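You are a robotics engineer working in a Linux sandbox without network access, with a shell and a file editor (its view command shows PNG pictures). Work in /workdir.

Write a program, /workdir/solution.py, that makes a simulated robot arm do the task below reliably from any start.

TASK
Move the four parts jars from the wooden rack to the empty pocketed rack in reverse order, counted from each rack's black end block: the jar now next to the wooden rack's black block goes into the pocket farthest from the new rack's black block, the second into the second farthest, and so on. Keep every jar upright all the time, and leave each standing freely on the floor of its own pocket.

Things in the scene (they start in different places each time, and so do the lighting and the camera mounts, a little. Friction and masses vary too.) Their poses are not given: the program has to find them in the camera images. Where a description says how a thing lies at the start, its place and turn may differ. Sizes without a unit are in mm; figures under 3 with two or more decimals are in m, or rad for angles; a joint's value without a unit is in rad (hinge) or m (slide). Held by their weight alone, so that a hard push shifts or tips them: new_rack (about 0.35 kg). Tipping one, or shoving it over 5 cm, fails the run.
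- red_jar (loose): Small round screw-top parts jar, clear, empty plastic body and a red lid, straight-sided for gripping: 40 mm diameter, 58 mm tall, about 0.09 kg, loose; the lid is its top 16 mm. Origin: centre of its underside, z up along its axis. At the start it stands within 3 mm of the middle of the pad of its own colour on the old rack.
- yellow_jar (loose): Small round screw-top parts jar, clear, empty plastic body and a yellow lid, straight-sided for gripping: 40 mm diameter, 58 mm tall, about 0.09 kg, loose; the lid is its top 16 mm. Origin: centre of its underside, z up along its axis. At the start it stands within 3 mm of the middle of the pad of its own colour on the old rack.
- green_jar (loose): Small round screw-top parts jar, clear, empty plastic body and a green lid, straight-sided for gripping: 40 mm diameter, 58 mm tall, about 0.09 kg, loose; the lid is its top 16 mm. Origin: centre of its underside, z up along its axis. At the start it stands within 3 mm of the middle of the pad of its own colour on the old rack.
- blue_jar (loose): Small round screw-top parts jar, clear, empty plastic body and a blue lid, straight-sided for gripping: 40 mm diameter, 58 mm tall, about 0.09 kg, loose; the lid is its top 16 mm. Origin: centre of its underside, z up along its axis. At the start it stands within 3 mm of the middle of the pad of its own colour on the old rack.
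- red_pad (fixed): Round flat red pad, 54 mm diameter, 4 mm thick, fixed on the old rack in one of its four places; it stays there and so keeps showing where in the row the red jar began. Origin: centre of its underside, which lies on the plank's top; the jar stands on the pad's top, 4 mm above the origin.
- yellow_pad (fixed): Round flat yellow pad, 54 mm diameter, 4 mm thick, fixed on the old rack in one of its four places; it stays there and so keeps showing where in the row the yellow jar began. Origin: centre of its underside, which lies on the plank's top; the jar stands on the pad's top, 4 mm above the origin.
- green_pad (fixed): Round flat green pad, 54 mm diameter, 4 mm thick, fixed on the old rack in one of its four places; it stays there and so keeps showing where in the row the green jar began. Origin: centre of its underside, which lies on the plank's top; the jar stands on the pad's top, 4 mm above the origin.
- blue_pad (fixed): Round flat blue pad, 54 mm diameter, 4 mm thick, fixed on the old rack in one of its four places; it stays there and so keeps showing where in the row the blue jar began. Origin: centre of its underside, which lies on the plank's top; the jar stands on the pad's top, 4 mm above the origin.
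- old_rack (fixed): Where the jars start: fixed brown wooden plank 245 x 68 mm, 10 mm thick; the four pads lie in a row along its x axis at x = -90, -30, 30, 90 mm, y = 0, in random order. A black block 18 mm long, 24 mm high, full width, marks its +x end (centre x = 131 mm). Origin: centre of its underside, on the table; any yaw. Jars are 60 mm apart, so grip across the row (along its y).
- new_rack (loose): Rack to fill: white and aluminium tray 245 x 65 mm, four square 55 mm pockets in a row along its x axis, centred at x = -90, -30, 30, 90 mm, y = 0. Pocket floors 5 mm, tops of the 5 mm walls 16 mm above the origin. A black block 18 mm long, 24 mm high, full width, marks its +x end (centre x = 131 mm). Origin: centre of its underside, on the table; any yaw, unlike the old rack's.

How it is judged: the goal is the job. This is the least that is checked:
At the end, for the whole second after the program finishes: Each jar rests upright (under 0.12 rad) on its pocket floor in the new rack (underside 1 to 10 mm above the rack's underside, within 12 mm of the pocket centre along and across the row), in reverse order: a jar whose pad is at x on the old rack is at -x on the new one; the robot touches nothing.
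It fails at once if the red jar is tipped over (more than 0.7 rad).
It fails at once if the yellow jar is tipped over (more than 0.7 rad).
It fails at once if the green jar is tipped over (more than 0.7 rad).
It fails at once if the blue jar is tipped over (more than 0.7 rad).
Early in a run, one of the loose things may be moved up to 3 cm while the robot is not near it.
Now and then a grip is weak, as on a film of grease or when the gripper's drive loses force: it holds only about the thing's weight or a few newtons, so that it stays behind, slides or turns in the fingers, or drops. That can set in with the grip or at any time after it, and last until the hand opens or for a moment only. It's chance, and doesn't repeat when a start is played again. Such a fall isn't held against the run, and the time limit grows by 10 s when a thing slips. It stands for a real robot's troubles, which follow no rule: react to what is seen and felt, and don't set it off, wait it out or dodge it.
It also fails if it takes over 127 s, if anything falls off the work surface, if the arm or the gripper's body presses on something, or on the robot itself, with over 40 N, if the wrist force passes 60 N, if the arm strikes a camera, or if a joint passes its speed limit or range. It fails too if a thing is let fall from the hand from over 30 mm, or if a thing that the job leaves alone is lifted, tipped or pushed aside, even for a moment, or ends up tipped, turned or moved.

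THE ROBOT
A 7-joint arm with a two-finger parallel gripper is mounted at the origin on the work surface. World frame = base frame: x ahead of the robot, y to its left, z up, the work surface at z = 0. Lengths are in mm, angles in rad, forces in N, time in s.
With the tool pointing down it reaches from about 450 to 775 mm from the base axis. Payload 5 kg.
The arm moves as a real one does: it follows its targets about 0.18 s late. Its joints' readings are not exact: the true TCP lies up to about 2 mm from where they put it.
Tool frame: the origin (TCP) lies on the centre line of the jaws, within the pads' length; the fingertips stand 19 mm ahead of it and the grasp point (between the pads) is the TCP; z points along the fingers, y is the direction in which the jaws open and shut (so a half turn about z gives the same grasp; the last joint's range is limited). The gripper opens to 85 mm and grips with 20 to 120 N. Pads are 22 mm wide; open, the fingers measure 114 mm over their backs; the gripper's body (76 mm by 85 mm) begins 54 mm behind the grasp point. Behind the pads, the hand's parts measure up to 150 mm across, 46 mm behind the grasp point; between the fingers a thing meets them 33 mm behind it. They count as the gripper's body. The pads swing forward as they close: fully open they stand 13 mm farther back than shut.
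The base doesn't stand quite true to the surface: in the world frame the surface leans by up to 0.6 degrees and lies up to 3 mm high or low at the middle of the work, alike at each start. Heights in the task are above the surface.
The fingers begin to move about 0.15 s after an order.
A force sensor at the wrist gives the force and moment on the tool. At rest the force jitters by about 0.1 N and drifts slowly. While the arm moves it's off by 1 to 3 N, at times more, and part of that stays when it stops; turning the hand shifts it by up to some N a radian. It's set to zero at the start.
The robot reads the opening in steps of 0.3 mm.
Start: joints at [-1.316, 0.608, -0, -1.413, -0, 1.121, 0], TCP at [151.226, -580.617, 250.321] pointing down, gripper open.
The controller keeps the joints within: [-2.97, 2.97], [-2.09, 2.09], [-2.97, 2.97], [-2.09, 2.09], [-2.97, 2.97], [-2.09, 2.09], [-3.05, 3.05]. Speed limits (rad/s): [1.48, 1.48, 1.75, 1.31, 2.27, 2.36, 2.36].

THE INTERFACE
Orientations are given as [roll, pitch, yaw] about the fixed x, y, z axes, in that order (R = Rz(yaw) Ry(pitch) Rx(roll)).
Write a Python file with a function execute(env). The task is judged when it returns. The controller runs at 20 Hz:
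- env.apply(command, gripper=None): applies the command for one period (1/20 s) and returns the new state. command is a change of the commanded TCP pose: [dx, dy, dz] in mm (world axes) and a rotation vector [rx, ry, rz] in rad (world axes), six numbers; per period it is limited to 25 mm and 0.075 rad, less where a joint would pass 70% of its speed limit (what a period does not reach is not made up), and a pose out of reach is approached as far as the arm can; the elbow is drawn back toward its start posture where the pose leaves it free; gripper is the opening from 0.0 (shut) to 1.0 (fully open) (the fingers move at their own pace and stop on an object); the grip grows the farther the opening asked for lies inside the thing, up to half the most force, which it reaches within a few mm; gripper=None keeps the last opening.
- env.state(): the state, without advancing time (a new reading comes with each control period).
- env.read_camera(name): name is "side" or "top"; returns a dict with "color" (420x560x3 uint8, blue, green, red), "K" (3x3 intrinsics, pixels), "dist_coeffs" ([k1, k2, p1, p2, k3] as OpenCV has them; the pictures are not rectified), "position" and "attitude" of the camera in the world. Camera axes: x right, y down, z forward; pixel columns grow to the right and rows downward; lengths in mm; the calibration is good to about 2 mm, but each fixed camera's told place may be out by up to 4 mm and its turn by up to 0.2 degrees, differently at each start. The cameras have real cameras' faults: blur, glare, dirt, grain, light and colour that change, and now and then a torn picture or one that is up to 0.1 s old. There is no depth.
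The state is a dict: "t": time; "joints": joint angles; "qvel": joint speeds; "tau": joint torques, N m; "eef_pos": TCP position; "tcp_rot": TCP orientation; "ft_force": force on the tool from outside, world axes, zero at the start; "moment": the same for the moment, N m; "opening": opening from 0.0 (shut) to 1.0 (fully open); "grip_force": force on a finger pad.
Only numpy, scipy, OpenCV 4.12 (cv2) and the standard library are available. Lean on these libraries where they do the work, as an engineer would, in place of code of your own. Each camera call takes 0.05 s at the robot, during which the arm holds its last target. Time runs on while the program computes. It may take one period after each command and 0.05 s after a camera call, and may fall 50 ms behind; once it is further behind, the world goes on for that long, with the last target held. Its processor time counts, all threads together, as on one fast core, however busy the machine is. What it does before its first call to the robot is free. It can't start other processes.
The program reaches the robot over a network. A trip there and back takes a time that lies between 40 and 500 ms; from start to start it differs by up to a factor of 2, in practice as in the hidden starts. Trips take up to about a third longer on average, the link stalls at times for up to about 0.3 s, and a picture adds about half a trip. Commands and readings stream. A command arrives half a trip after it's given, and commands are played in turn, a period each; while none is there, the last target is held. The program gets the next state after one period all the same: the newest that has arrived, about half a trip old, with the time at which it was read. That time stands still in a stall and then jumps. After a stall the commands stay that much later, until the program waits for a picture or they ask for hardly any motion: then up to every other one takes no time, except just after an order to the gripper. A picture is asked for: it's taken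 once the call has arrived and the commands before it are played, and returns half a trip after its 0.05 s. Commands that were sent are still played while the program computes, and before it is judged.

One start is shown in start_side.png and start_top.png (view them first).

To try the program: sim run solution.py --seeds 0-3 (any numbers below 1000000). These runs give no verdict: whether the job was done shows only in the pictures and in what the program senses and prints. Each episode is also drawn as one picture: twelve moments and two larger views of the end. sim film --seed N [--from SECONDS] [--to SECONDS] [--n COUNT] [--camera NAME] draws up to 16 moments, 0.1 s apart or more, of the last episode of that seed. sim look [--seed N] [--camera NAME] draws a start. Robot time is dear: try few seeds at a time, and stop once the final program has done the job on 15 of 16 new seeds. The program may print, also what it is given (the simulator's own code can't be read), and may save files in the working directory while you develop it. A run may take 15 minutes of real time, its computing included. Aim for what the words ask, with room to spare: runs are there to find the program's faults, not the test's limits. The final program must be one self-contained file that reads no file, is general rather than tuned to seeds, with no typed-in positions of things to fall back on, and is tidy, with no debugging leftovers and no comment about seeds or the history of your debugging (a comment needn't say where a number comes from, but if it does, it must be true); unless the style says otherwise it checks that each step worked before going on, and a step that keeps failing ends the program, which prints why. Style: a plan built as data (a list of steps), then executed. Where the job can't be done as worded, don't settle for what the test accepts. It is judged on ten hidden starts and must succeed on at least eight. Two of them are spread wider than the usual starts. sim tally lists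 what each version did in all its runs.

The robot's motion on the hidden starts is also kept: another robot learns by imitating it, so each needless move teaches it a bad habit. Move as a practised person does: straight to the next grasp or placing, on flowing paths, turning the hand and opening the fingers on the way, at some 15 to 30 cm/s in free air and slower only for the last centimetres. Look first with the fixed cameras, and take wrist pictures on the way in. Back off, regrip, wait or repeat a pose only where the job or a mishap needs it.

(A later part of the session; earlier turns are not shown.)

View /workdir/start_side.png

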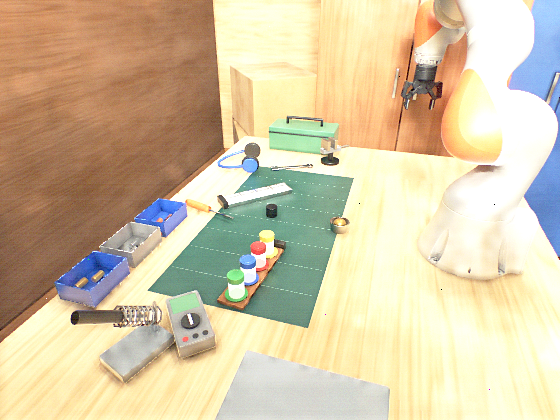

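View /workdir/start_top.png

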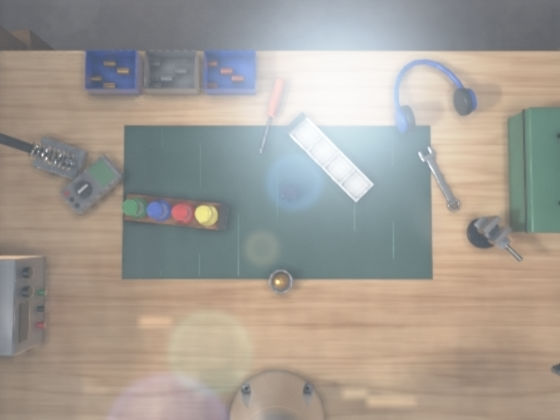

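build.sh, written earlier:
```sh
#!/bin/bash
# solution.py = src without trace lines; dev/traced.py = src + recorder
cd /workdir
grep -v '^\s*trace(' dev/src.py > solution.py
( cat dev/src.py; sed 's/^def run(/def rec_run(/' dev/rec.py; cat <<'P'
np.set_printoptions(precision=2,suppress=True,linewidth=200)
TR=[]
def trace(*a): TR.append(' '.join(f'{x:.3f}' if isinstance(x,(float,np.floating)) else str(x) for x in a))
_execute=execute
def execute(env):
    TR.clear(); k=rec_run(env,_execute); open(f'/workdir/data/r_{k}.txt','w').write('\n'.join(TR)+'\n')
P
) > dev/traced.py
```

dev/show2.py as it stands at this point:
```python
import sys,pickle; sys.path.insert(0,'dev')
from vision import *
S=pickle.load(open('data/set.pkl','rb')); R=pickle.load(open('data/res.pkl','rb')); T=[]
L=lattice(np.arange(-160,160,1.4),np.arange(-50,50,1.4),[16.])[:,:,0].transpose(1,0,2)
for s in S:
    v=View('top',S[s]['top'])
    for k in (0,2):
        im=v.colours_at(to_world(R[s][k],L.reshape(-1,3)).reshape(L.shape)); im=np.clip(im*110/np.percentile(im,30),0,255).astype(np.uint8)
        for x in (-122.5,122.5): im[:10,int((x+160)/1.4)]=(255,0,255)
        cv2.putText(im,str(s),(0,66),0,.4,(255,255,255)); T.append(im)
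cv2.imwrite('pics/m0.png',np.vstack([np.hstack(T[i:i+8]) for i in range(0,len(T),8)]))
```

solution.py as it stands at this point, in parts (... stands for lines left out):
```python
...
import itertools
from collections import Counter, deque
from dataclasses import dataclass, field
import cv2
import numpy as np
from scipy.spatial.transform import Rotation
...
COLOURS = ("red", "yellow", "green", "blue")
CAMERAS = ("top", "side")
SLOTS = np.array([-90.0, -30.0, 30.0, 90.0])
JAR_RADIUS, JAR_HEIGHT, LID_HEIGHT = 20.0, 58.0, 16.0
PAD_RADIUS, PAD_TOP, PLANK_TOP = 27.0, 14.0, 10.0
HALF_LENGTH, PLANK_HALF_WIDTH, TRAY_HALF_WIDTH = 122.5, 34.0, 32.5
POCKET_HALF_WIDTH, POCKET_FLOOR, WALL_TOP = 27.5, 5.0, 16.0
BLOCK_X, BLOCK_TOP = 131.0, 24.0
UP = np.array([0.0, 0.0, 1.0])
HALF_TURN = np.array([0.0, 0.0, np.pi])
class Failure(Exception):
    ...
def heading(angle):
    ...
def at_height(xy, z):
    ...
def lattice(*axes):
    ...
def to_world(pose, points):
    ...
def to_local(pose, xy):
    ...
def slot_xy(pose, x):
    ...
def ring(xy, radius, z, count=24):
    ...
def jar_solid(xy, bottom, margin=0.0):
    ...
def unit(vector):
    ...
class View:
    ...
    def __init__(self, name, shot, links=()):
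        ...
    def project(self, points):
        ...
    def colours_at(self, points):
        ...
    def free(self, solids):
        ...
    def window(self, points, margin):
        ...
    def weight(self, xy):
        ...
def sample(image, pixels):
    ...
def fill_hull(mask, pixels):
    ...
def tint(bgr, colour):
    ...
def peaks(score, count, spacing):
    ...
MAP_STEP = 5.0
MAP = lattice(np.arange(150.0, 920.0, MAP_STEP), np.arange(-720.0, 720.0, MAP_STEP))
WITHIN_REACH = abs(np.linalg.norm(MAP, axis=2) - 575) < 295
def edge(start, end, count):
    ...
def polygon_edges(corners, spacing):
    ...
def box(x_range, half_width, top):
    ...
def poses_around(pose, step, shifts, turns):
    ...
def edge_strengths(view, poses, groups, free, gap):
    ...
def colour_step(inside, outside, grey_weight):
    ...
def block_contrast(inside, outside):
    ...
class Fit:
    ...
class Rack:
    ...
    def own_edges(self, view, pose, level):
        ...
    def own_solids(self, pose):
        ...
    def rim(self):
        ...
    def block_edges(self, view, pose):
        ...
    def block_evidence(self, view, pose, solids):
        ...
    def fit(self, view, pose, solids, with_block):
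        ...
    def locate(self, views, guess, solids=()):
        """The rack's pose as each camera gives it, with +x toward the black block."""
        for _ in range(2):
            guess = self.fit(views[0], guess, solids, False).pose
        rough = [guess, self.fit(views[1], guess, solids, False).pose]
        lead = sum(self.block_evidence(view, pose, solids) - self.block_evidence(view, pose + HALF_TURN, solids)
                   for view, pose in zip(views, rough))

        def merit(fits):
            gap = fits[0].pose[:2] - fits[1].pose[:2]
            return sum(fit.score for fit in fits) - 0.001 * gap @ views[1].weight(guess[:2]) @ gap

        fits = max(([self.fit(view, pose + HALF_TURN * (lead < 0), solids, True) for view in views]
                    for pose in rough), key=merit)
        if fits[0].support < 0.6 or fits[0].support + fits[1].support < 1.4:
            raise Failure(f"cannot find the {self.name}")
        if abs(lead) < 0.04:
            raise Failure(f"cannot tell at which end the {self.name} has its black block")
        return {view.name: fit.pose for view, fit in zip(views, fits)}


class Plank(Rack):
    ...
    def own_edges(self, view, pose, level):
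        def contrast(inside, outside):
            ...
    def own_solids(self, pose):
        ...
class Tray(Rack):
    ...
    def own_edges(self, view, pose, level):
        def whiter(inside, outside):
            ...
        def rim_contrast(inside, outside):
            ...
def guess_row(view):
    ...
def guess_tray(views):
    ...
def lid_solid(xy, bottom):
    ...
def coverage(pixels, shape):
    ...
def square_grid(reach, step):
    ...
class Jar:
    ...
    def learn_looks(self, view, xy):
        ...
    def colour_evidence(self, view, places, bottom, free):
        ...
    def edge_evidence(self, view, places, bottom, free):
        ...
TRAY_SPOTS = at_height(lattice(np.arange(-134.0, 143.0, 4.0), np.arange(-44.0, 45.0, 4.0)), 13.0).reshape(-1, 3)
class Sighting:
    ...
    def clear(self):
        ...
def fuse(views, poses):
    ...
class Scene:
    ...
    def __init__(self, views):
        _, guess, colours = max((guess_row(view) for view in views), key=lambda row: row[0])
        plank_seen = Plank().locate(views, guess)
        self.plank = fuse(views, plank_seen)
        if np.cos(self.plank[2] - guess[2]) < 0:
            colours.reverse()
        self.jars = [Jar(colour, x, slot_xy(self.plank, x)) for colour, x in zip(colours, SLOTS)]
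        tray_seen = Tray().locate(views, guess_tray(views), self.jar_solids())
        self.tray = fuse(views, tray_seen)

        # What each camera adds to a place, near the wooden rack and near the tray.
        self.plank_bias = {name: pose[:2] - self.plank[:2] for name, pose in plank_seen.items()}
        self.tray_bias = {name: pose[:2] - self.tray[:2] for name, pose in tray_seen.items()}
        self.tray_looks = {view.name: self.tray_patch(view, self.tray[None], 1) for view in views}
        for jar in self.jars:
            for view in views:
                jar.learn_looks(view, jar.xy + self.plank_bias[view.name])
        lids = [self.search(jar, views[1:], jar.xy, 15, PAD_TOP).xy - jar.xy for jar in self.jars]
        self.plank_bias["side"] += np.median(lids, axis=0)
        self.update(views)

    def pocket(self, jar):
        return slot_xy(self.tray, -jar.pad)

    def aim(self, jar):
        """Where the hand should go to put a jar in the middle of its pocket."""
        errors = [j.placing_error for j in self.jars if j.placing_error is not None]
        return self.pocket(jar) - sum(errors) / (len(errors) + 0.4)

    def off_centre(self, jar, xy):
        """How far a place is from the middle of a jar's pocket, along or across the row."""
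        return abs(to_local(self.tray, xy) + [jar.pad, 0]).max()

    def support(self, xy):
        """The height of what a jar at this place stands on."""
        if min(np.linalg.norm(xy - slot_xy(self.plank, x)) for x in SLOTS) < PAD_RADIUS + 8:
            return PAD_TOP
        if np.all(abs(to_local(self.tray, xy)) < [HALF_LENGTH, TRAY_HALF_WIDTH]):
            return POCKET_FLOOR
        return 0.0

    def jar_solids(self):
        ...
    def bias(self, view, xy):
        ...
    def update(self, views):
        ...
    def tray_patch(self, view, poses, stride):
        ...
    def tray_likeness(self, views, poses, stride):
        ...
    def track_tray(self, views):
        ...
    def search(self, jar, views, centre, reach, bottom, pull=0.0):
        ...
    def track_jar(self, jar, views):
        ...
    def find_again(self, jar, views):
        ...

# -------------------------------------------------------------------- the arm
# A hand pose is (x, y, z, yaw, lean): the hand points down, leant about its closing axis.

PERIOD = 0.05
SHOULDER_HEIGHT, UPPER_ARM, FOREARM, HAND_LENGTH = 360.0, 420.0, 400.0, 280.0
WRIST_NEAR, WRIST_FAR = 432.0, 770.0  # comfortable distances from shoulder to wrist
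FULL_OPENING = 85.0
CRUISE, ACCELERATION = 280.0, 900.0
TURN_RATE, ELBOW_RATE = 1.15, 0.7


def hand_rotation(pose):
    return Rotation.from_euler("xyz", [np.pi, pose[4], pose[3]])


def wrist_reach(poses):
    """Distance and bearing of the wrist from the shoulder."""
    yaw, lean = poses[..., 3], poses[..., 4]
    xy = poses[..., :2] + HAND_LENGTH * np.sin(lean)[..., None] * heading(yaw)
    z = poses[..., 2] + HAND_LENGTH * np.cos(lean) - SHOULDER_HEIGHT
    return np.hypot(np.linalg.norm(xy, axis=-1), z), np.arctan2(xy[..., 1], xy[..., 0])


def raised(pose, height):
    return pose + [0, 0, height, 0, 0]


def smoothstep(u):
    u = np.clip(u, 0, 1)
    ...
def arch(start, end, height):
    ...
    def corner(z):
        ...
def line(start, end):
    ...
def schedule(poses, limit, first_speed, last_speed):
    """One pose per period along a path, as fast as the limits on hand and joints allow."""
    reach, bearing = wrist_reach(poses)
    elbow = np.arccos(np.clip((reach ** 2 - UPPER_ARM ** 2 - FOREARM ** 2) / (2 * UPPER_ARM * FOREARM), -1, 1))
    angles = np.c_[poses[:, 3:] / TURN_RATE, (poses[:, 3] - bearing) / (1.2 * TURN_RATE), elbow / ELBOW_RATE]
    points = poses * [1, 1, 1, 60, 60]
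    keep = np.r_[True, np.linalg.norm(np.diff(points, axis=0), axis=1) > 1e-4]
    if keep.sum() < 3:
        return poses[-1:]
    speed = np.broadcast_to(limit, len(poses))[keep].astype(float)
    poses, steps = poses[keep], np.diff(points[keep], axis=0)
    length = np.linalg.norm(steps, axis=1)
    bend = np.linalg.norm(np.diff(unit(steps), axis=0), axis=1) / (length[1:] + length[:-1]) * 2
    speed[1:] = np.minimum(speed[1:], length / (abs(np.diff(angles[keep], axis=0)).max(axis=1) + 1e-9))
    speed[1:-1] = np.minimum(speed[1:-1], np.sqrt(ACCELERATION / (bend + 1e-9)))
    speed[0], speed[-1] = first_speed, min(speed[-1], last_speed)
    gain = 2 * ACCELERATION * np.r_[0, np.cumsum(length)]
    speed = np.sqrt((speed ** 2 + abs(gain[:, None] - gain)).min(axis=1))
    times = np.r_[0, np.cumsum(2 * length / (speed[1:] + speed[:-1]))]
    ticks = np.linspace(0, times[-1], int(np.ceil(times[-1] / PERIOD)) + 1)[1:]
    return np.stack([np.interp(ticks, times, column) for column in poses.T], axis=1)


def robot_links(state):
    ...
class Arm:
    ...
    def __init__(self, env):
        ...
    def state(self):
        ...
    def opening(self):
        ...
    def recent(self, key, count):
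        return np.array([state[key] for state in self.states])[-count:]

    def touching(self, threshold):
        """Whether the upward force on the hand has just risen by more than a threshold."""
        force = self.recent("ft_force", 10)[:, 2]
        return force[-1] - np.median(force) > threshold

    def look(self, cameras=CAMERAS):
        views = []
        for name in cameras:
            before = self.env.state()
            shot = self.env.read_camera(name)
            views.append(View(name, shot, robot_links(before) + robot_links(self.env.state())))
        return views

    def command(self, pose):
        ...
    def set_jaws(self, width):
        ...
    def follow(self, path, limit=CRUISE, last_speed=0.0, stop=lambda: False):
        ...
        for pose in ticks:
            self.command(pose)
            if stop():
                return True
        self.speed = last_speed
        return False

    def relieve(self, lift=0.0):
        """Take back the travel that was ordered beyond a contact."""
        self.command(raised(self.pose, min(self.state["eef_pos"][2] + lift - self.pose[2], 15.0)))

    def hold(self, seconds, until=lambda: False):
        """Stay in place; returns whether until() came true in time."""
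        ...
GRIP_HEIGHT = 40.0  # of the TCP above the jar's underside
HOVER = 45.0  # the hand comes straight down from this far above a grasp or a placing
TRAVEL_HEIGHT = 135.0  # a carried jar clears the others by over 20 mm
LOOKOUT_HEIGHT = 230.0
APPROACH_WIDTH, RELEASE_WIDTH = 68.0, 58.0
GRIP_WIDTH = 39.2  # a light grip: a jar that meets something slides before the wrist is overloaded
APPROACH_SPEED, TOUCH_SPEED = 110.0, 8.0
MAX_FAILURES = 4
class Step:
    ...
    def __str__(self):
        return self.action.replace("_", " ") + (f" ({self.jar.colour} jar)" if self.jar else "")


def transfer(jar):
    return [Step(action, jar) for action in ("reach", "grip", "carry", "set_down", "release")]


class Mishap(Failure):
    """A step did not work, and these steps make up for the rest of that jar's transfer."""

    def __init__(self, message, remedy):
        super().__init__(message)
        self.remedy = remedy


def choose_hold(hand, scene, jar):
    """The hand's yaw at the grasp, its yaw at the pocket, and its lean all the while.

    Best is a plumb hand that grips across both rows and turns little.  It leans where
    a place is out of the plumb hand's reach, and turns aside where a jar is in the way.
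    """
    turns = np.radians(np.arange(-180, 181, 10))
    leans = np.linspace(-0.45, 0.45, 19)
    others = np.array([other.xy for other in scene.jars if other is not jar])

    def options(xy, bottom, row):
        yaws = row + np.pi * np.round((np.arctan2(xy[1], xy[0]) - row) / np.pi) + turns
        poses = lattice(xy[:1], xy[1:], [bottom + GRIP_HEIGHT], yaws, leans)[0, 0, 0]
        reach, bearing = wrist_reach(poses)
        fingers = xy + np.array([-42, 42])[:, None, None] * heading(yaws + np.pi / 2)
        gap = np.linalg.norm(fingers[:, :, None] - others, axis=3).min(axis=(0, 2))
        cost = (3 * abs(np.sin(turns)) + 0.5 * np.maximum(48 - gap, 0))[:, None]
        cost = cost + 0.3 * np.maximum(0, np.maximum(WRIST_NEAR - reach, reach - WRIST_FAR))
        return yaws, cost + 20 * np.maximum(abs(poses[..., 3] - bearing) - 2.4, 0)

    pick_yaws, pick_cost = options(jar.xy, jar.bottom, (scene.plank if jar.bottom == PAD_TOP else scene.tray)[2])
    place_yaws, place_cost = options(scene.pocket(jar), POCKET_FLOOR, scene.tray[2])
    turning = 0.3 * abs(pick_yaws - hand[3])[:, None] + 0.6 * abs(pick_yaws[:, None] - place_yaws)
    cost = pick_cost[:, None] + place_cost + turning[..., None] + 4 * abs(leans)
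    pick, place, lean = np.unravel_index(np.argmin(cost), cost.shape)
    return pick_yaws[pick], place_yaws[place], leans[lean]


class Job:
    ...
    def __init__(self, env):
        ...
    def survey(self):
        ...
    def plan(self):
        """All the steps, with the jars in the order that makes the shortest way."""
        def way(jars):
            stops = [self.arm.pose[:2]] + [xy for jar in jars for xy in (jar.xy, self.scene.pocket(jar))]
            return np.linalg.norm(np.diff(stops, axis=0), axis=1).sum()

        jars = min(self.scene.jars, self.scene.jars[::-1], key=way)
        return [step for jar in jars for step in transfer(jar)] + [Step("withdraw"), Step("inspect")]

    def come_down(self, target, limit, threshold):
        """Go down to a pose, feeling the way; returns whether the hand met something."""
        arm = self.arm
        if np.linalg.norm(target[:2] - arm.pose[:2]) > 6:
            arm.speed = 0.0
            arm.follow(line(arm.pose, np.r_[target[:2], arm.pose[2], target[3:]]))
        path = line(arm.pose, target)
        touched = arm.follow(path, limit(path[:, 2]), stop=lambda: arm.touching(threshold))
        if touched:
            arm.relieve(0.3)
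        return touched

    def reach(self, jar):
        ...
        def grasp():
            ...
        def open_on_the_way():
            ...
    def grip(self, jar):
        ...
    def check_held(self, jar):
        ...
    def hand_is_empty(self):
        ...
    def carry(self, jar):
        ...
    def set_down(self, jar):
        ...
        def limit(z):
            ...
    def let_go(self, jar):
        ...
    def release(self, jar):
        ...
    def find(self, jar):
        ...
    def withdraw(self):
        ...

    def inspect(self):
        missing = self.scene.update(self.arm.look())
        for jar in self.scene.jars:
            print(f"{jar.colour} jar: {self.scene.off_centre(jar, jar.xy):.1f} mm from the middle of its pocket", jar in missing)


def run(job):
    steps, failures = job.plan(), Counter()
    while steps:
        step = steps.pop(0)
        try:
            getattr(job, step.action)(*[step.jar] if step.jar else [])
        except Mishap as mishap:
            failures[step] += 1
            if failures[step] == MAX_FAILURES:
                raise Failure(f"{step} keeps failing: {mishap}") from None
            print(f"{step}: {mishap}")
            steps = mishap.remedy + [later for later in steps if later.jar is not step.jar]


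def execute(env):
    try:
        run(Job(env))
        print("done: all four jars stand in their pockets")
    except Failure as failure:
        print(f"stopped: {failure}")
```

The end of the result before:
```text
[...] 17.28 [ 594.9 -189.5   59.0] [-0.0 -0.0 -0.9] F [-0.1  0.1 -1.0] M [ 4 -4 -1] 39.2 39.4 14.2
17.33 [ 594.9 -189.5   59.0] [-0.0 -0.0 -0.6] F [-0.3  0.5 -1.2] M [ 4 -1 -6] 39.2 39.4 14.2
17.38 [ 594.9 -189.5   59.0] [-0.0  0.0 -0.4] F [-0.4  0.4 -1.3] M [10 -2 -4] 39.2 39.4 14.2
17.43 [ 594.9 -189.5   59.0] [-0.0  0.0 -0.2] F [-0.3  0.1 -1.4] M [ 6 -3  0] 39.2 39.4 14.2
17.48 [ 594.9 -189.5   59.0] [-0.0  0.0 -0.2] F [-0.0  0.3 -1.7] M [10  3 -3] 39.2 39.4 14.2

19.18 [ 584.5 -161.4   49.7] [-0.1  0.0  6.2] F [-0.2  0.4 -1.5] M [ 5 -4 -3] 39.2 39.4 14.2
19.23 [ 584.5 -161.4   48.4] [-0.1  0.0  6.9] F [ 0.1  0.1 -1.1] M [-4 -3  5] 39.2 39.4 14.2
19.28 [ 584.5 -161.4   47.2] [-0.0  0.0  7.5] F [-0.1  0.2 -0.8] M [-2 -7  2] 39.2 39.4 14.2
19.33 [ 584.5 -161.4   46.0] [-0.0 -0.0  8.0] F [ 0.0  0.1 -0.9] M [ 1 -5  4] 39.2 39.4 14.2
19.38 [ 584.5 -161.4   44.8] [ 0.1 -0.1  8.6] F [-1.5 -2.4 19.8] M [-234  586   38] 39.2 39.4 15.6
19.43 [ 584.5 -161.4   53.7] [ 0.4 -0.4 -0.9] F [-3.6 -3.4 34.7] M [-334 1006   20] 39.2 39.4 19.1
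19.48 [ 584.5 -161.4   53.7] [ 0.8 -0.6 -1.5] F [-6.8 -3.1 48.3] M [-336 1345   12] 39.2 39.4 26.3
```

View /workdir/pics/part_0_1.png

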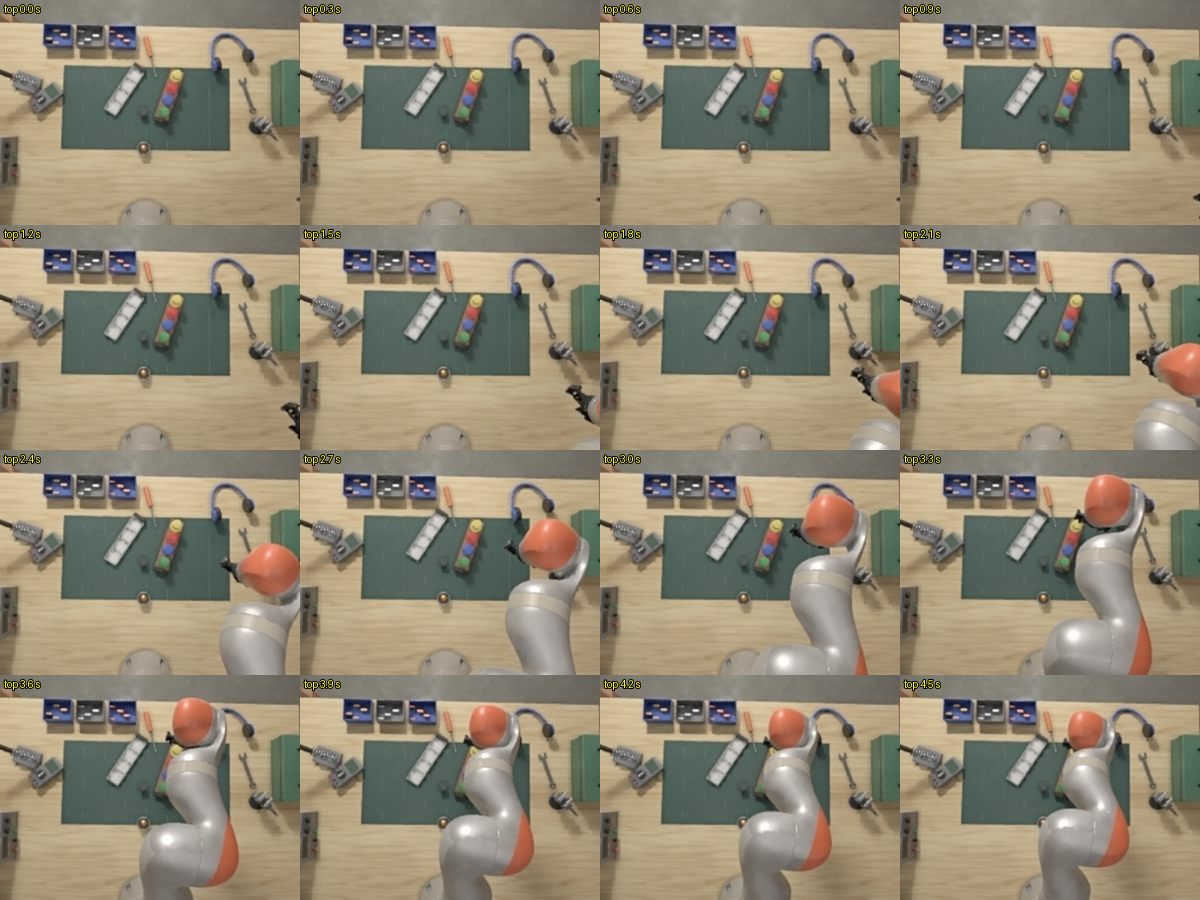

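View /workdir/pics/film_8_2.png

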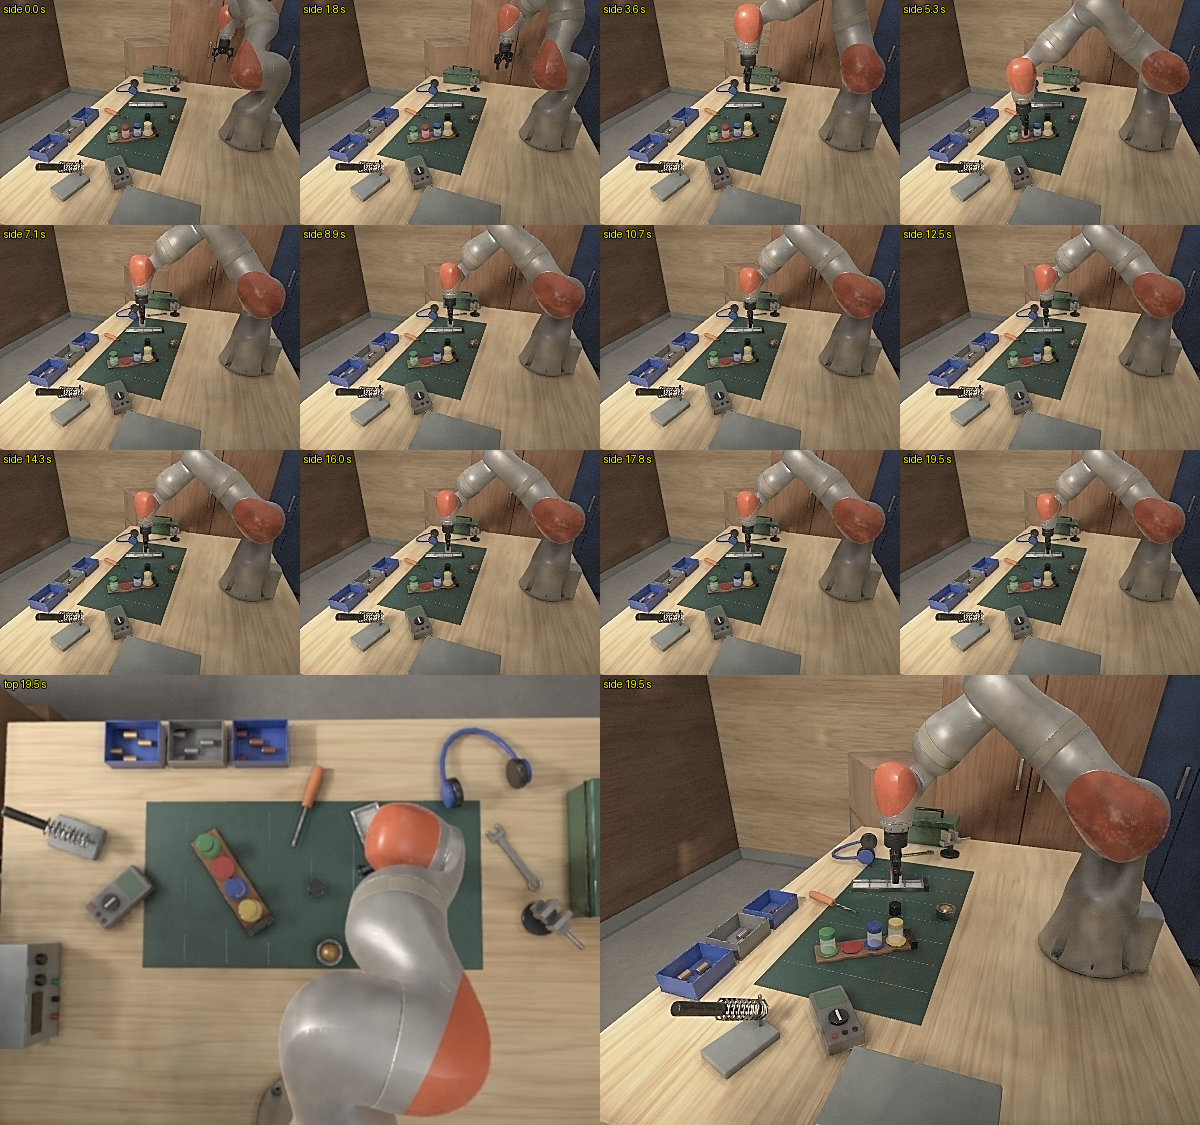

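```bash
cd /workdir; cat > dev/tear.py <<'E'
import pickle,glob,numpy as np,cv2
n=0
for f in sorted(glob.glob('data/r_*.pkl')+glob.glob('data/s?.pkl')):
    D=pickle.load(open(f,'rb')); P=D[1] if isinstance(D,tuple) else D; ref={}
    for j,p in enumerate(P):
        g=cv2.GaussianBlur(np.log(p['color'][...,1].astype(np.float32)+5),(0,0),1.2); g=cv2.Sobel(g,-1,1,0); r=ref.setdefault(p['name'],g); n+=1
        c=np.array([(np.roll(g,-k,1)*r).reshape(14,30,-1).sum((1,2)) for k in range(-25,26)]); s=c.argmax(0)-25
        if (s[2:12]!=0).sum()>1: print(f,j,p['name'],s)
print(n)
E
python3 dev/tear.py; python3 -c "
import cv2,numpy as np
cv2.imwrite('pics/m0.png',cv2.resize(np.hstack([cv2.imread(f'looks/{k}.png') for k in ('top_57','side_20')]),None,fx=1.6,fy=1.6))"
```

View /workdir/pics/m0.png

```text
data/r_99006.pkl 3 top [ 0  0  0  0 -1 -1 -1  0  0  0  0  0  0  0]
86
```

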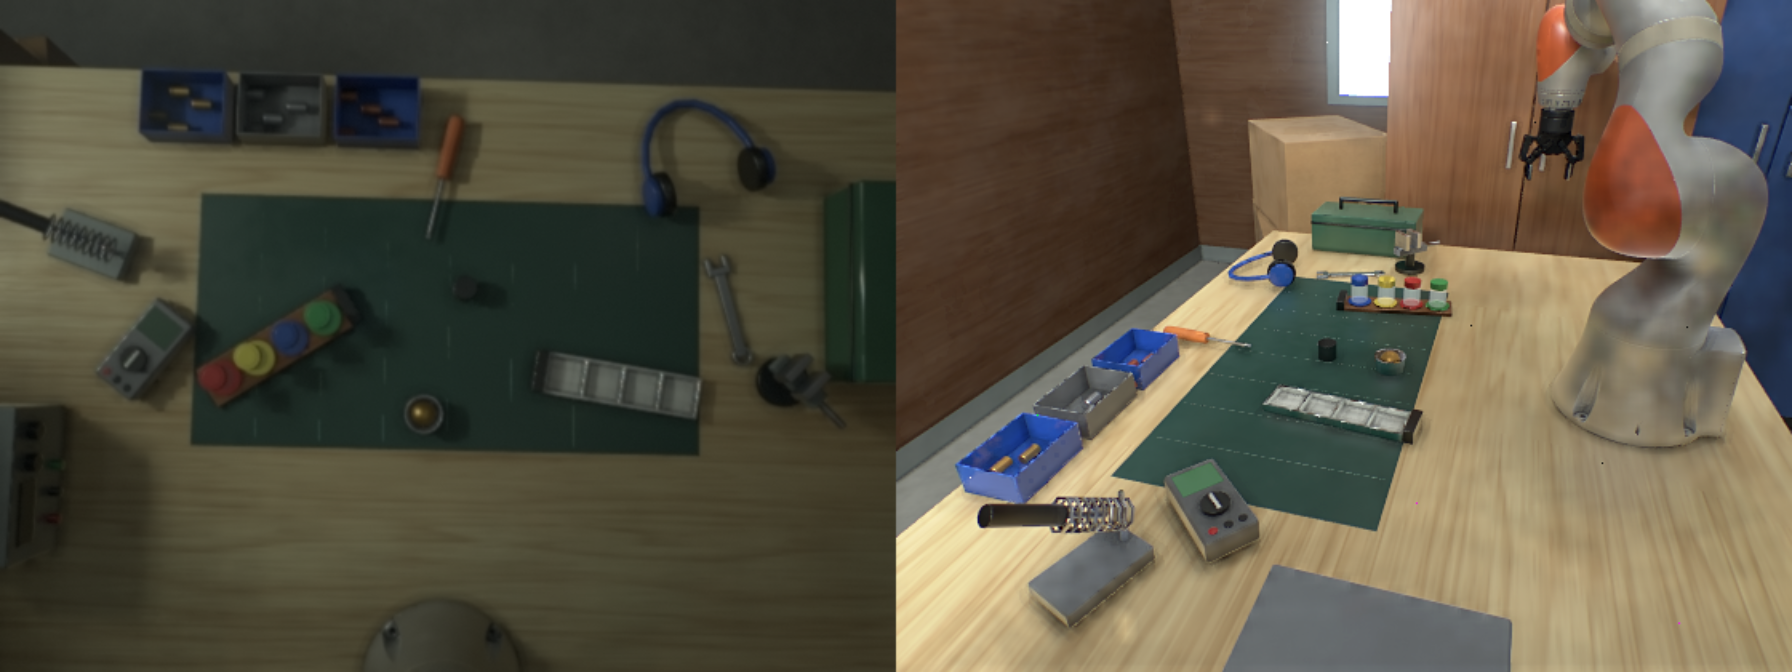

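```bash
cd /workdir; python3 - <<'E'
s=open('dev/src.py').read()
def rep(a,b):
    global s
    assert s.count(a)==1,(s.count(a),a); s=s.replace(a,b)
def cut(a,b,new):
    global s
    i=s.index(a); j=s.index(b,i); s=s[:i]+new+s[j:]
rep('''        if abs(lead) < 0.04:''','''        if disagreement(fits) > 22 ** 2:
            raise Failure(f"the cameras disagree about the {self.name}")
        if abs(lead) < 0.04:''')
cut("        def merit(fits):","        if fits[0].support",'''        def disagreement(fits):
            gap = fits[0].pose[:2] - fits[1].pose[:2]
            return gap @ views[1].weight(guess[:2]) @ gap

        fits = max(([self.fit(view, pose + HALF_TURN * (lead < 0), solids, True) for view in views]
                    for pose in rough), key=lambda f: f[0].score + f[1].score - 0.001 * disagreement(f))
''')
rep('''        errors = [j.placing_error for j in self.jars if j.placing_error is not None]
''','''        errors = self.seen_errors() or [self.felt_error]
''')
rep('''    def aim(self, jar):''','''    def seen_errors(self):
        return [jar.placing_error for jar in self.jars if jar.placing_error is not None]

    def aim(self, jar):''')
rep('''        self.tray = fuse(views, tray_seen)
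''','''        self.tray = fuse(views, tray_seen)
        self.felt_error = np.zeros(2)  # the placing error as found by touching the tray's walls
''')
rep('''    def support(self, xy):''','''    def height_in_pocket(self, jar, view):
        """How far above its pocket's floor a jar is held, judged by its lid in the side view."""
        pocket = self.pocket(jar)
        view.hidden[:] = 0
        found = self.search(jar, [view], pocket, 40, POCKET_FLOOR)
        sight = pocket - view.position[:2]
        trace("height", found, (found.xy - pocket) @ sight / (sight @ sight) * (view.position[2] - JAR_HEIGHT))
        return (found.xy - pocket) @ sight / (sight @ sight) * (view.position[2] - JAR_HEIGHT)

    def support(self, xy):''')
rep('''            return POCKET_FLOOR
        return 0.0''','''            in_pocket = min(self.off_centre(jar, xy) for jar in self.jars) < 16
            return POCKET_FLOOR if in_pocket else WALL_TOP
        return 0.0''')
rep("angles = np.c_[poses[:, 3:] / TURN_RATE, (poses[:, 3] - bearing) / (1.2 * TURN_RATE), elbow / ELBOW_RATE]",
    "angles = np.c_[poses[:, 3:], poses[:, 3] - bearing, elbow] / ANGLE_RATES")
rep("TURN_RATE, ELBOW_RATE = 1.15, 0.7","ANGLE_RATES = np.array([1.25, 0.4, 1.3, 0.75])  # yaw, lean, last joint, elbow")
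cut("    def relieve(","    def hold(",'''    def relieve(self):
        """Take back the travel that was ordered beyond a contact."""
        self.command(raised(self.pose, np.clip(self.state["eef_pos"][2] + 0.3 - self.pose[2], 0, 12)))

    def resync(self):
        """At rest, adopt the measured place if the controller has cut a move short."""
        if np.linalg.norm(self.state["eef_pos"] - self.pose[:3]) > 3:
            trace("RESYNC", self.state["eef_pos"] - self.pose[:3])
            self.pose[:3] = self.state["eef_pos"]

''')
cut("    def come_down(","def run(job)",'''    def come_down(self, target, heights, speeds, threshold):
        """Go down to a pose at speeds that depend on height; returns whether something was met."""
        arm = self.arm
        if np.linalg.norm(target[:2] - arm.pose[:2]) > 4:
            arm.hold(PERIOD)
            arm.follow(line(arm.pose, np.r_[target[:2], arm.pose[2], target[3:]]))
        path = line(arm.pose, target)

        def touching():
            return arm.touching(threshold)

        touched = arm.follow(path, np.interp(path[:, 2], heights, speeds), stop=touching)
        if touched:
            arm.relieve()
        return touched

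    def rise(self, height):
        self.arm.follow(line(self.arm.pose, raised(self.arm.pose, max(height - self.arm.pose[2], 0))))

    def look_clear_of(self, xy):
        """Swing the arm out of both cameras' way to a place, and look."""
        arm = self.arm
        bearing = np.arctan2(xy[1], xy[0]) - 0.8
        turn = bearing - wrist_reach(arm.pose)[1]
        if turn < 0:
            lookout = np.r_[520 * heading(bearing), LOOKOUT_HEIGHT, arm.pose[3] + turn, 0.0]
            arm.follow(arch(arm.pose, lookout, LOOKOUT_HEIGHT))
            arm.hold(0.15)
        return arm.look()

    def reach(self, jar):
        """Bring the open fingers around a jar, checking on the way in that it has not moved."""
        arm, scene = self.arm, self.scene

        def grasp():
            yaw, self.place_yaw, lean = choose_hold(arm.pose, scene, jar)
            return np.r_[jar.xy, jar.bottom + GRIP_HEIGHT, yaw, lean]

        def open_on_the_way():
            if arm.pose[2] > PAD_TOP + JAR_HEIGHT:
                arm.jaws = APPROACH_WIDTH

        jar.released_at = None
        hover = raised(grasp(), HOVER * (2 if arm.pose[2] >= LOOKOUT_HEIGHT else 1))
        arm.follow(arch(arm.pose, hover, TRAVEL_HEIGHT), last_speed=APPROACH_SPEED, stop=open_on_the_way)
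        if not scene.track_jar(jar, arm.look(["side"])):
            raise Mishap("the jar is no longer there", jar)
        target = grasp()
        if self.come_down(target, target[2] + np.array([40, 60]), [APPROACH_SPEED, CRUISE], 8.0):
            raise Mishap("the fingers met something", jar)

    def grip(self, jar):
        """Close on a jar, and look at the tray while the fingers move."""
        arm = self.arm
        arm.set_jaws(GRIP_WIDTH)
        jar.held = True
        self.scene.update(arm.look())
        firm = arm.hold(1.0, lambda: arm.state["grip_force"] > 8 and arm.opening < 2 * JAR_RADIUS + 2)
        arm.resync()
        if not firm:
            message = f"no firm grip ({arm.state['grip_force']:.0f} N at {arm.opening:.0f} mm)"
            self.let_go(jar)
            raise Mishap(message, jar)

    def grip_is_gone(self):
        return self.arm.recent("grip_force", 3).max() < 0.1

    def check_held(self, jar):
        """If the pads feel nothing, close a little further to tell an empty hand from a slack one."""
        arm = self.arm
        if not self.grip_is_gone():
            return
        lost_at = arm.state["eef_pos"][:2].copy()
        arm.set_jaws(GRIP_WIDTH - 4)
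        if arm.hold(0.8, lambda: arm.opening < GRIP_WIDTH - 2):
            jar.held = False
            if np.linalg.norm(lost_at - jar.xy) > 30:
                jar.xy, jar.bottom = lost_at, 0.0
            raise Mishap("the jar slipped from the fingers", jar)
        arm.set_jaws(GRIP_WIDTH)

    def carry(self, jar):
        """Take a jar to above its pocket, checking on the way in that the tray has not moved."""
        arm = self.arm
        hover = np.r_[self.scene.aim(jar), POCKET_FLOOR + GRIP_HEIGHT + HOVER, self.place_yaw, arm.pose[4]]
        if arm.follow(arch(arm.pose, hover, TRAVEL_HEIGHT), last_speed=APPROACH_SPEED, stop=self.grip_is_gone):
            self.check_held(jar)
            arm.follow(arch(arm.pose, hover, TRAVEL_HEIGHT))
        self.scene.track_tray(arm.look(["side"]))

    def set_down(self, jar):
        """Lower a jar until it touches its pocket's floor, edging off a wall if it meets one."""
        arm, scene = self.arm, self.scene
        floor = POCKET_FLOOR + GRIP_HEIGHT + (self.floor_offset or 0.0)
        rim = floor + WALL_TOP - POCKET_FLOOR
        doubt = 3.0 if self.floor_offset is None or jar.bottom != PAD_TOP else 0.5
        if scene.seen_errors() and doubt < 1:
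            heights, speeds = [floor + 1.0, floor + 1.5, rim, rim + 5], [TOUCH_SPEED, 45, 45, APPROACH_SPEED]
        else:
            heights, speeds = [floor + doubt, rim + doubt, rim + doubt + 1.5, rim + doubt + 2.5], [TOUCH_SPEED, 14, 14, APPROACH_SPEED]
        xy = scene.aim(jar)
        for _ in range(MAX_FAILURES):
            self.come_down(np.r_[xy, floor - 4 - 2 * doubt, arm.pose[3:]], heights, speeds, 4.0)
            self.check_held(jar)
            trace("touch", arm.pose[2] - floor, arm.pose)
            if arm.pose[2] < floor + 6:
                if jar.bottom == PAD_TOP and abs(arm.pose[2] - floor) < 2 * doubt:
                    self.floor_offset = arm.pose[2] - POCKET_FLOOR - GRIP_HEIGHT
                return
            arm.hold(0.15)
            contact = arm.contact_point()
            if scene.height_in_pocket(jar, arm.look(["side"])[0]) < 5:
                return
            print(f"the {jar.colour} jar met a wall of its pocket")
            axes = heading(scene.tray[2] + np.arange(4) * np.pi / 2)
            trace("contact", contact, axes @ contact)
            xy = xy - 7 * axes[np.argmax(axes @ contact)]
            scene.felt_error = scene.pocket(jar) - xy
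            self.rise(arm.pose[2] + 5)
            heights, speeds = [floor], [14]
        raise Failure(f"the {jar.colour} jar does not go into its pocket")

    def let_go(self, jar):
        """Open the hand, and look at the other jars while the fingers move."""
        arm = self.arm
        arm.set_jaws(RELEASE_WIDTH)
        self.scene.update(arm.look())
        jar.held = False
        if not arm.hold(2.0, lambda: arm.opening > 2 * JAR_RADIUS + 5):
            raise Failure("the fingers do not open")
        arm.resync()

    def release(self, jar):
        jar.xy, jar.bottom, jar.released_at = self.scene.pocket(jar), POCKET_FLOOR, self.arm.pose[:2].copy()
        self.let_go(jar)

    def find(self, jar):
        """Find a jar after a mishap; the arm only moves aside if the jar has left its pad."""
        arm, scene = self.arm, self.scene
        arm.jaws = APPROACH_WIDTH
        if jar.bottom == PAD_TOP:
            self.rise(TRAVEL_HEIGHT)
            arm.hold(0.15)
            found = scene.search(jar, arm.look(["side"]), jar.xy, 30, PAD_TOP, pull=0.003)
            trace("stayed", found, found.xy - jar.xy)
            if found.clear() and np.linalg.norm(found.xy - jar.xy) < 8:
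                jar.xy = (jar.xy + found.xy) / 2
                return
        views = self.look_clear_of(jar.xy)
        for lost in [jar, *scene.update(views)]:
            if not scene.find_again(lost, views) and not scene.find_again(lost, arm.look()):
                raise Failure(f"the {lost.colour} jar is nowhere to be seen upright")

    def withdraw(self):
        self.rise(TRAVEL_HEIGHT)

    def inspect(self):
        """Check that every jar is in its pocket; a doubt is settled with the arm out of the way."""
        scene = self.scene

        def misplaced(views):
            missing = scene.update(views)
            return [jar for jar in scene.jars if jar in missing or scene.off_centre(jar, jar.xy) > 11]

        wrong = misplaced(self.arm.look())
        if wrong:
            wrong = misplaced(self.look_clear_of(wrong[0].xy))
        if wrong:
            raise Mishap(f"the {wrong[0].colour} jar is not in its pocket", wrong[0])
        print("off the pockets' middles: "
              + ", ".join(f"{jar.colour} {scene.off_centre(jar, jar.xy):.0f} mm" for jar in scene.jars))


''')
cut("def run(job)","def execute",'''def run(job):
    """Work through the plan; after a mishap, that jar is found again and its transfer redone."""
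    steps, mishaps = job.plan(), Counter()
    while steps:
        step = steps.pop(0)
        trace(str(step), job.arm.state["t"])
        try:
            getattr(job, step.action)(*([step.jar] if step.jar else []))
        except Mishap as mishap:
            jar = mishap.jar
            mishaps[jar] += 1
            if mishaps[jar] == MAX_FAILURES:
                raise Failure(f"{step} keeps failing: {mishap}") from None
            print(f"{step}: {mishap}; trying again")
            others = [later for later in steps if later.jar not in (jar, None)]
            steps = [Step("find", jar), *transfer(jar), *others, *FINISH]


''')
cut("class Mishap","def choose_hold",'''FINISH = [Step("withdraw"), Step("inspect")]


class Mishap(Failure):
    """A failure that can be made good by moving this jar anew."""

    def __init__(self, message, jar):
        super().__init__(message)
        self.jar = jar


''')
rep('''+ [Step("withdraw"), Step("inspect")]''','+ FINISH')
rep('''    def look(self, cameras''','''    def contact_point(self):
        """Where, beside the hand's axis, the last contact pressed on the held jar's underside."""
        force, moment = (a - np.median(a[:4], axis=0) for a in (self.recent("ft_force", 10), self.recent("moment", 10)))
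        pressed = force[:, 2] >= force[:, 2].max() / 3
        (fx, fy, fz), (mx, my, _) = force[pressed].sum(axis=0), 1000 * moment[pressed].sum(axis=0)
        lever = self.rotation.apply(SENSOR_TO_TCP * UP) - GRIP_HEIGHT * UP
        return np.array([lever[2] * fx - my, lever[2] * fy + mx]) / max(fz, 1.0) - lever[:2]

    def look(self, cameras''')
rep("FULL_OPENING = 85.0\n","FULL_OPENING, SENSOR_TO_TCP = 85.0, 160.0\n")
open('dev/src.py','w').write(s)
E
dev/build.sh
cat > dev/t2.py <<'E'
import sys,pickle,time,types; sys.path.insert(0,'.')
from solution import *
import solution as S_
np.set_printoptions(precision=2,suppress=True,linewidth=200)
def ik(p):
    R=hand_rotation(p).as_matrix(); w=p[:3]-280.3*R[:,2]-[0,0,360]; D=np.linalg.norm(w); q1=np.arctan2(w[1],w[0])
    q4=np.arccos(np.clip((D*D-420**2-400**2)/(2*420*400),-1,1)); q2=np.arctan2(np.hypot(*w[:2]),w[2])-np.arctan2(400*np.sin(q4),420+400*np.cos(q4))
    e=(Rotation.from_euler('ZY',[q1,q2+q4]).inv()*Rotation.from_matrix(R)*Rotation.from_euler('z',np.pi)).as_euler('ZYZ')
    return np.r_[q1,q2,0,-q4,e],D
R=pickle.load(open('data/res.pkl','rb')); rng=np.random.default_rng(0); C=[(s,r[0],r[2]) for s,r in R.items()]
while len(C)<200:
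    a,b=[np.r_[rng.uniform(420,740)*heading(rng.uniform(-.8,.8)),rng.uniform(-3.14,3.14)] for _ in 'ab']
    if np.linalg.norm(a[:2]-b[:2])>280: C.append((len(C),a,b))
W=[]
for s,p,g in C:
    sc=types.SimpleNamespace(plank=p,tray=g,jars=[Jar('red',x,slot_xy(p,x)) for x in SLOTS],pocket=lambda j:slot_xy(g,-j.pad))
    h=np.array([151.2,-580.6,250.3,-1.316,0]); T=[h[None]]; ln=[]; dv=[]; tn=[]
    for j in sc.jars:
        y,y2,l=choose_hold(h,sc,j); A=np.r_[j.xy,54,y,l]; B=np.r_[sc.pocket(j),45,y2,l]; ln.append(l); dv+=[abs(np.sin(y-p[2])),abs(np.sin(y2-g[2]))]; tn+=[abs(y-h[3]),abs(y2-y)]
        assert np.allclose(choose_hold(A,sc,j),(y,y2,l))
        for X in (A,B):
            T+=[schedule(arch(h,raised(X,45),135),CRUISE,0,110),schedule(line(raised(X,45),X),110,110,0)]; h=X
        j.xy=B[:2]
    T=np.vstack(T); Q,D=map(np.array,zip(*[ik(t) for t in T]))
    v=abs(np.diff(Q,axis=0)).max(0)/.05/[1.48,1.48,1.75,1.31,2.27,2.36,2.36]; W.append(np.r_[v,abs(Q).max(0),np.linalg.norm(np.diff(T[:,:3],axis=0),axis=1).max()])
    if v.max()>.66 or D.min()<420 or D.max()>790 or (s<80 and any(abs(np.array(ln))>.01)) or max(tn)>2.3: print(s,v.max().round(2),v.argmax(),int(D.min()),int(D.max()),np.array(ln),round(max(dv),2),round(max(tn),2),len(T)*.05)
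print(np.max(W,0))
E
OMP_NUM_THREADS=1 python3 dev/t2.py
cat > dev/t3.py <<'E'
import sys,pickle,time; sys.path.insert(0,'.')
from solution import *
np.set_printoptions(precision=1,suppress=True,linewidth=200)
S=pickle.load(open('data/set.pkl','rb')); R=pickle.load(open('data/res.pkl','rb')); A=[]
for s,d in S.items():
    try: sc=Scene([View(c,d[c]) for c in CAMERAS])
    except Failure as f: print(s,f); continue
    o=np.array([j.xy-slot_xy(sc.plank,j.pad) for j in sc.jars]); A+=list(o)
    if abs(o).max()>5 or [j.colour for j in sc.jars]!=R[s][4] or np.cos(sc.tray[2]-R[s][2][2])<.99: print(s,o.ravel())
print(np.mean(A,0),np.std(A,0))
E
OMP_NUM_THREADS=1 python3 dev/t3.py
```

```text
9 0.57 3 550 761 [ 0.    0.    0.   -0.05] 0.0 0.88 24.25
12 0.58 3 514 743 [0. 0. 0. 0.] 0.0 2.44 24.8
13 0.52 3 537 765 [ 0.    0.    0.   -0.05] 0.0 1.52 22.05
18 0.42 0 436 623 [0.  0.  0.1 0.3] 0.0 1.84 20.6
20 0.44 0 429 623 [0.05 0.   0.   0.  ] 0.0 1.45 21.950000000000003
28 0.57 3 435 713 [0.1 0.  0.  0. ] 0.0 1.51 21.35
32 0.54 6 433 653 [ 0.    0.   -0.15 -0.35] 0.17 0.96 20.700000000000003
37 0.54 6 511 686 [0. 0. 0. 0.] 0.0 2.59 19.6
48 0.46 6 477 670 [0. 0. 0. 0.] 0.0 2.54 18.25
53 0.6 6 429 641 [0.   0.   0.   0.15] 0.0 1.62 22.6
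61 0.52 3 436 655 [0.1 0.  0.  0. ] 0.0 1.5 20.200000000000003
65 0.62 6 437 623 [0.25 0.05 0.   0.  ] 0.0 1.97 21.650000000000002
69 0.57 3 474 762 [-0.05  0.    0.    0.  ] 0.0 1.26 21.05
77 0.58 6 509 765 [ 0.    0.    0.   -0.15] 0.0 1.62 22.5
88 0.61 6 434 715 [0.3 0.1 0.  0. ] 0.34 3.66 21.6
106 0.68 6 430 689 [ 0.    0.    0.05 -0.25] 0.0 3.37 22.85
116 0.57 3 562 760 [ 0.   0.   0.  -0.1] 0.0 2.35 26.75
130 0.53 0 430 623 [0.2 0.  0.  0. ] 0.0 2.38 24.400000000000002
138 1.05 6 429 755 [-0.35 -0.15  0.    0.  ] 0.0 2.17 27.6
149 0.7 6 429 623 [-0.2  0.   0.   0. ] 0.0 1.21 22.200000000000003
163 0.9 6 430 695 [ 0.    0.    0.2  -0.45] 0.17 1.68 21.8
168 0.57 3 429 758 [-0.15  0.    0.    0.  ] 0.17 2.86 21.700000000000003
195 0.53 6 427 623 [0.25 0.   0.   0.  ] 0.0 2.74 25.150000000000002
[ 0.53  0.43  0.    0.58  0.58  0.29  1.05  1.32  1.27  0.    2.05  0.8   1.53  2.75 14.  ]
[ 0.1 -0.2] [0.9 0.9]
```

```bash
cd /workdir; cat > dev/ed.py <<'E'
s=open('/workdir/dev/src.py').read()
def rep(a,b):
    global s
    assert s.count(a)==1,(s.count(a),a); s=s.replace(a,b)
def cut(a,b,new):
    global s
    i=s.index(a); j=s.index(b,i); s=s[:i]+new+s[j:]
def save():
    import os
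    open('/workdir/dev/src.py','w').write(s); os.system('/workdir/dev/build.sh')
E
cd dev; python3 - <<'E'
from ed import *
cut("    reach, bearing = wrist_reach(poses)\n    elbow","    points = poses","    angles = joint_angles(poses) / JOINT_RATES\n    angles = np.c_[angles, poses[:, 3:] / [YAW_RATE, LEAN_RATE]]\n")
cut("ANGLE_RATES = ","\n","YAW_RATE, LEAN_RATE = 1.25, 0.4\nJOINT_RATES = 0.58 * np.array([1.48, 1.48, 1.31, 2.27, 2.36, 2.36])")
rep("def raised(",'''def joint_angles(poses):
    """Joints 1, 2 and 4 to 7 along a path, with the elbow up."""
    reach, bearing = wrist_reach(poses)
    rise = poses[:, 2] + HAND_LENGTH * np.cos(poses[:, 4]) - SHOULDER_HEIGHT
    elbow = np.arccos(np.clip((reach ** 2 - UPPER_ARM ** 2 - FOREARM ** 2) / (2 * UPPER_ARM * FOREARM), -1, 1))
    shoulder = np.arccos(rise / reach) - np.arcsin(FOREARM * np.sin(elbow) / reach)
    hand = Rotation.from_euler("YZY", np.c_[-shoulder - elbow, poses[:, 3] - bearing, poses[:, 4] + np.pi])
    return np.unwrap(np.c_[bearing, shoulder, -elbow, hand.as_euler("ZYZ")], axis=0)


def raised(''')
save()
E
cd ..; OMP_NUM_THREADS=1 python3 dev/t2.py | tail -9; sim run dev/traced.py --seeds 2-7
```

```text
69 0.58 3 474 762 [-0.05  0.    0.    0.  ] 0.0 1.26 20.75
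77 0.58 6 509 765 [ 0.    0.    0.   -0.15] 0.0 1.62 22.200000000000003
88 0.58 3 434 715 [0.3 0.1 0.  0. ] 0.34 3.66 21.55
106 0.58 3 430 689 [ 0.    0.    0.05 -0.25] 0.0 3.37 22.950000000000003
116 0.58 3 562 760 [ 0.   0.   0.  -0.1] 0.0 2.35 26.75
130 0.53 0 430 623 [0.2 0.  0.  0. ] 0.0 2.38 24.400000000000002
168 0.58 3 429 758 [-0.15  0.    0.    0.  ] 0.17 2.86 21.650000000000002
195 0.53 6 427 623 [0.25 0.   0.   0.  ] 0.0 2.74 25.150000000000002
[ 0.53  0.43  0.    0.59  0.38  0.29  0.59  1.32  1.27  0.    2.05  0.8   1.53  2.75 14.  ]
seed 2: ran (33.08 s, 0.94 s of it while the program computed)
  peaks (forces smoothed over 0.04 s; joint_speed as a share of its limit): {'wrist_N': 34.33, 'joint_speed': 0.56}
  printed:
    the new rack has moved by 17 mm
    off the pockets' middles: green 2 mm, red 2 mm, blue 3 mm, yellow 1 mm
    done: all four jars stand in their pockets
    REC 99006
seed 3: ran (30.92 s, 0.95 s of it while the program computed)
  peaks (forces smoothed over 0.04 s; joint_speed as a share of its limit): {'wrist_N': 33.36, 'joint_speed': 0.37}
  printed:
    the new rack has moved by 23 mm
    off the pockets' middles: red 2 mm, blue 0 mm, yellow 3 mm, green 2 mm
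    done: all four jars stand in their pockets
    REC 89364
seed 4: ran (30.23 s, 0.94 s of it while the program computed)
  peaks (forces smoothed over 0.04 s; joint_speed as a share of its limit): {'wrist_N': 35.08, 'joint_speed': 0.5}
  printed:
    the new rack has moved by 20 mm
    off the pockets' middles: blue 2 mm, green 2 mm, yellow 2 mm, red 0 mm
    done: all four jars stand in their pockets
    REC 359
seed 5: ran (34.65 s, 0.86 s of it while the program computed)
  peaks (forces smoothed over 0.04 s; joint_speed as a share of its limit): {'wrist_N': 26.07, 'joint_speed': 0.54}
  printed:
    the new rack has moved by 29 mm
    off the pockets' middles: green 1 mm, blue 2 mm, yellow 4 mm, red 2 mm
    done: all four jars stand in their pockets
    REC 65357
seed 6: ran (32.98 s, 0.85 s of it while the program computed)
  peaks (forces smoothed over 0.04 s; joint_speed as a share of its limit): {'wrist_N': 30.19, 'joint_speed': 0.53}
  printed:
    the new rack has moved by 23 mm
    off the pockets' middles: red 0 mm, yellow 2 mm, blue 1 mm, green 2 mm
    done: all four jars stand in their pockets
    REC 93366
seed 7: ran (30.78 s, 0.98 s of it while the program computed)
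  peaks (forces smoothed over 0.04 s; joint_speed as a share of its limit): {'wrist_N': 34.02, 'joint_speed': 0.35}
  printed:
    the new rack has moved by 16 mm
    off the pockets' middles: yellow 1 mm, blue 1 mm, red 2 mm, green 2 mm
    done: all four jars stand in their pockets
    REC 91729
seed 2 drawn, picture: /workdir/pics/film_14_2.png
seed 3 drawn, picture: /workdir/pics/film_14_3.png
seed 4 drawn, picture: /workdir/pics/film_14_4.png
seed 5 drawn, picture: /workdir/pics/film_14_5.png
seed 6 drawn, picture: /workdir/pics/film_14_6.png
seed 7 drawn, picture: /workdir/pics/film_14_7.png
6 run
```

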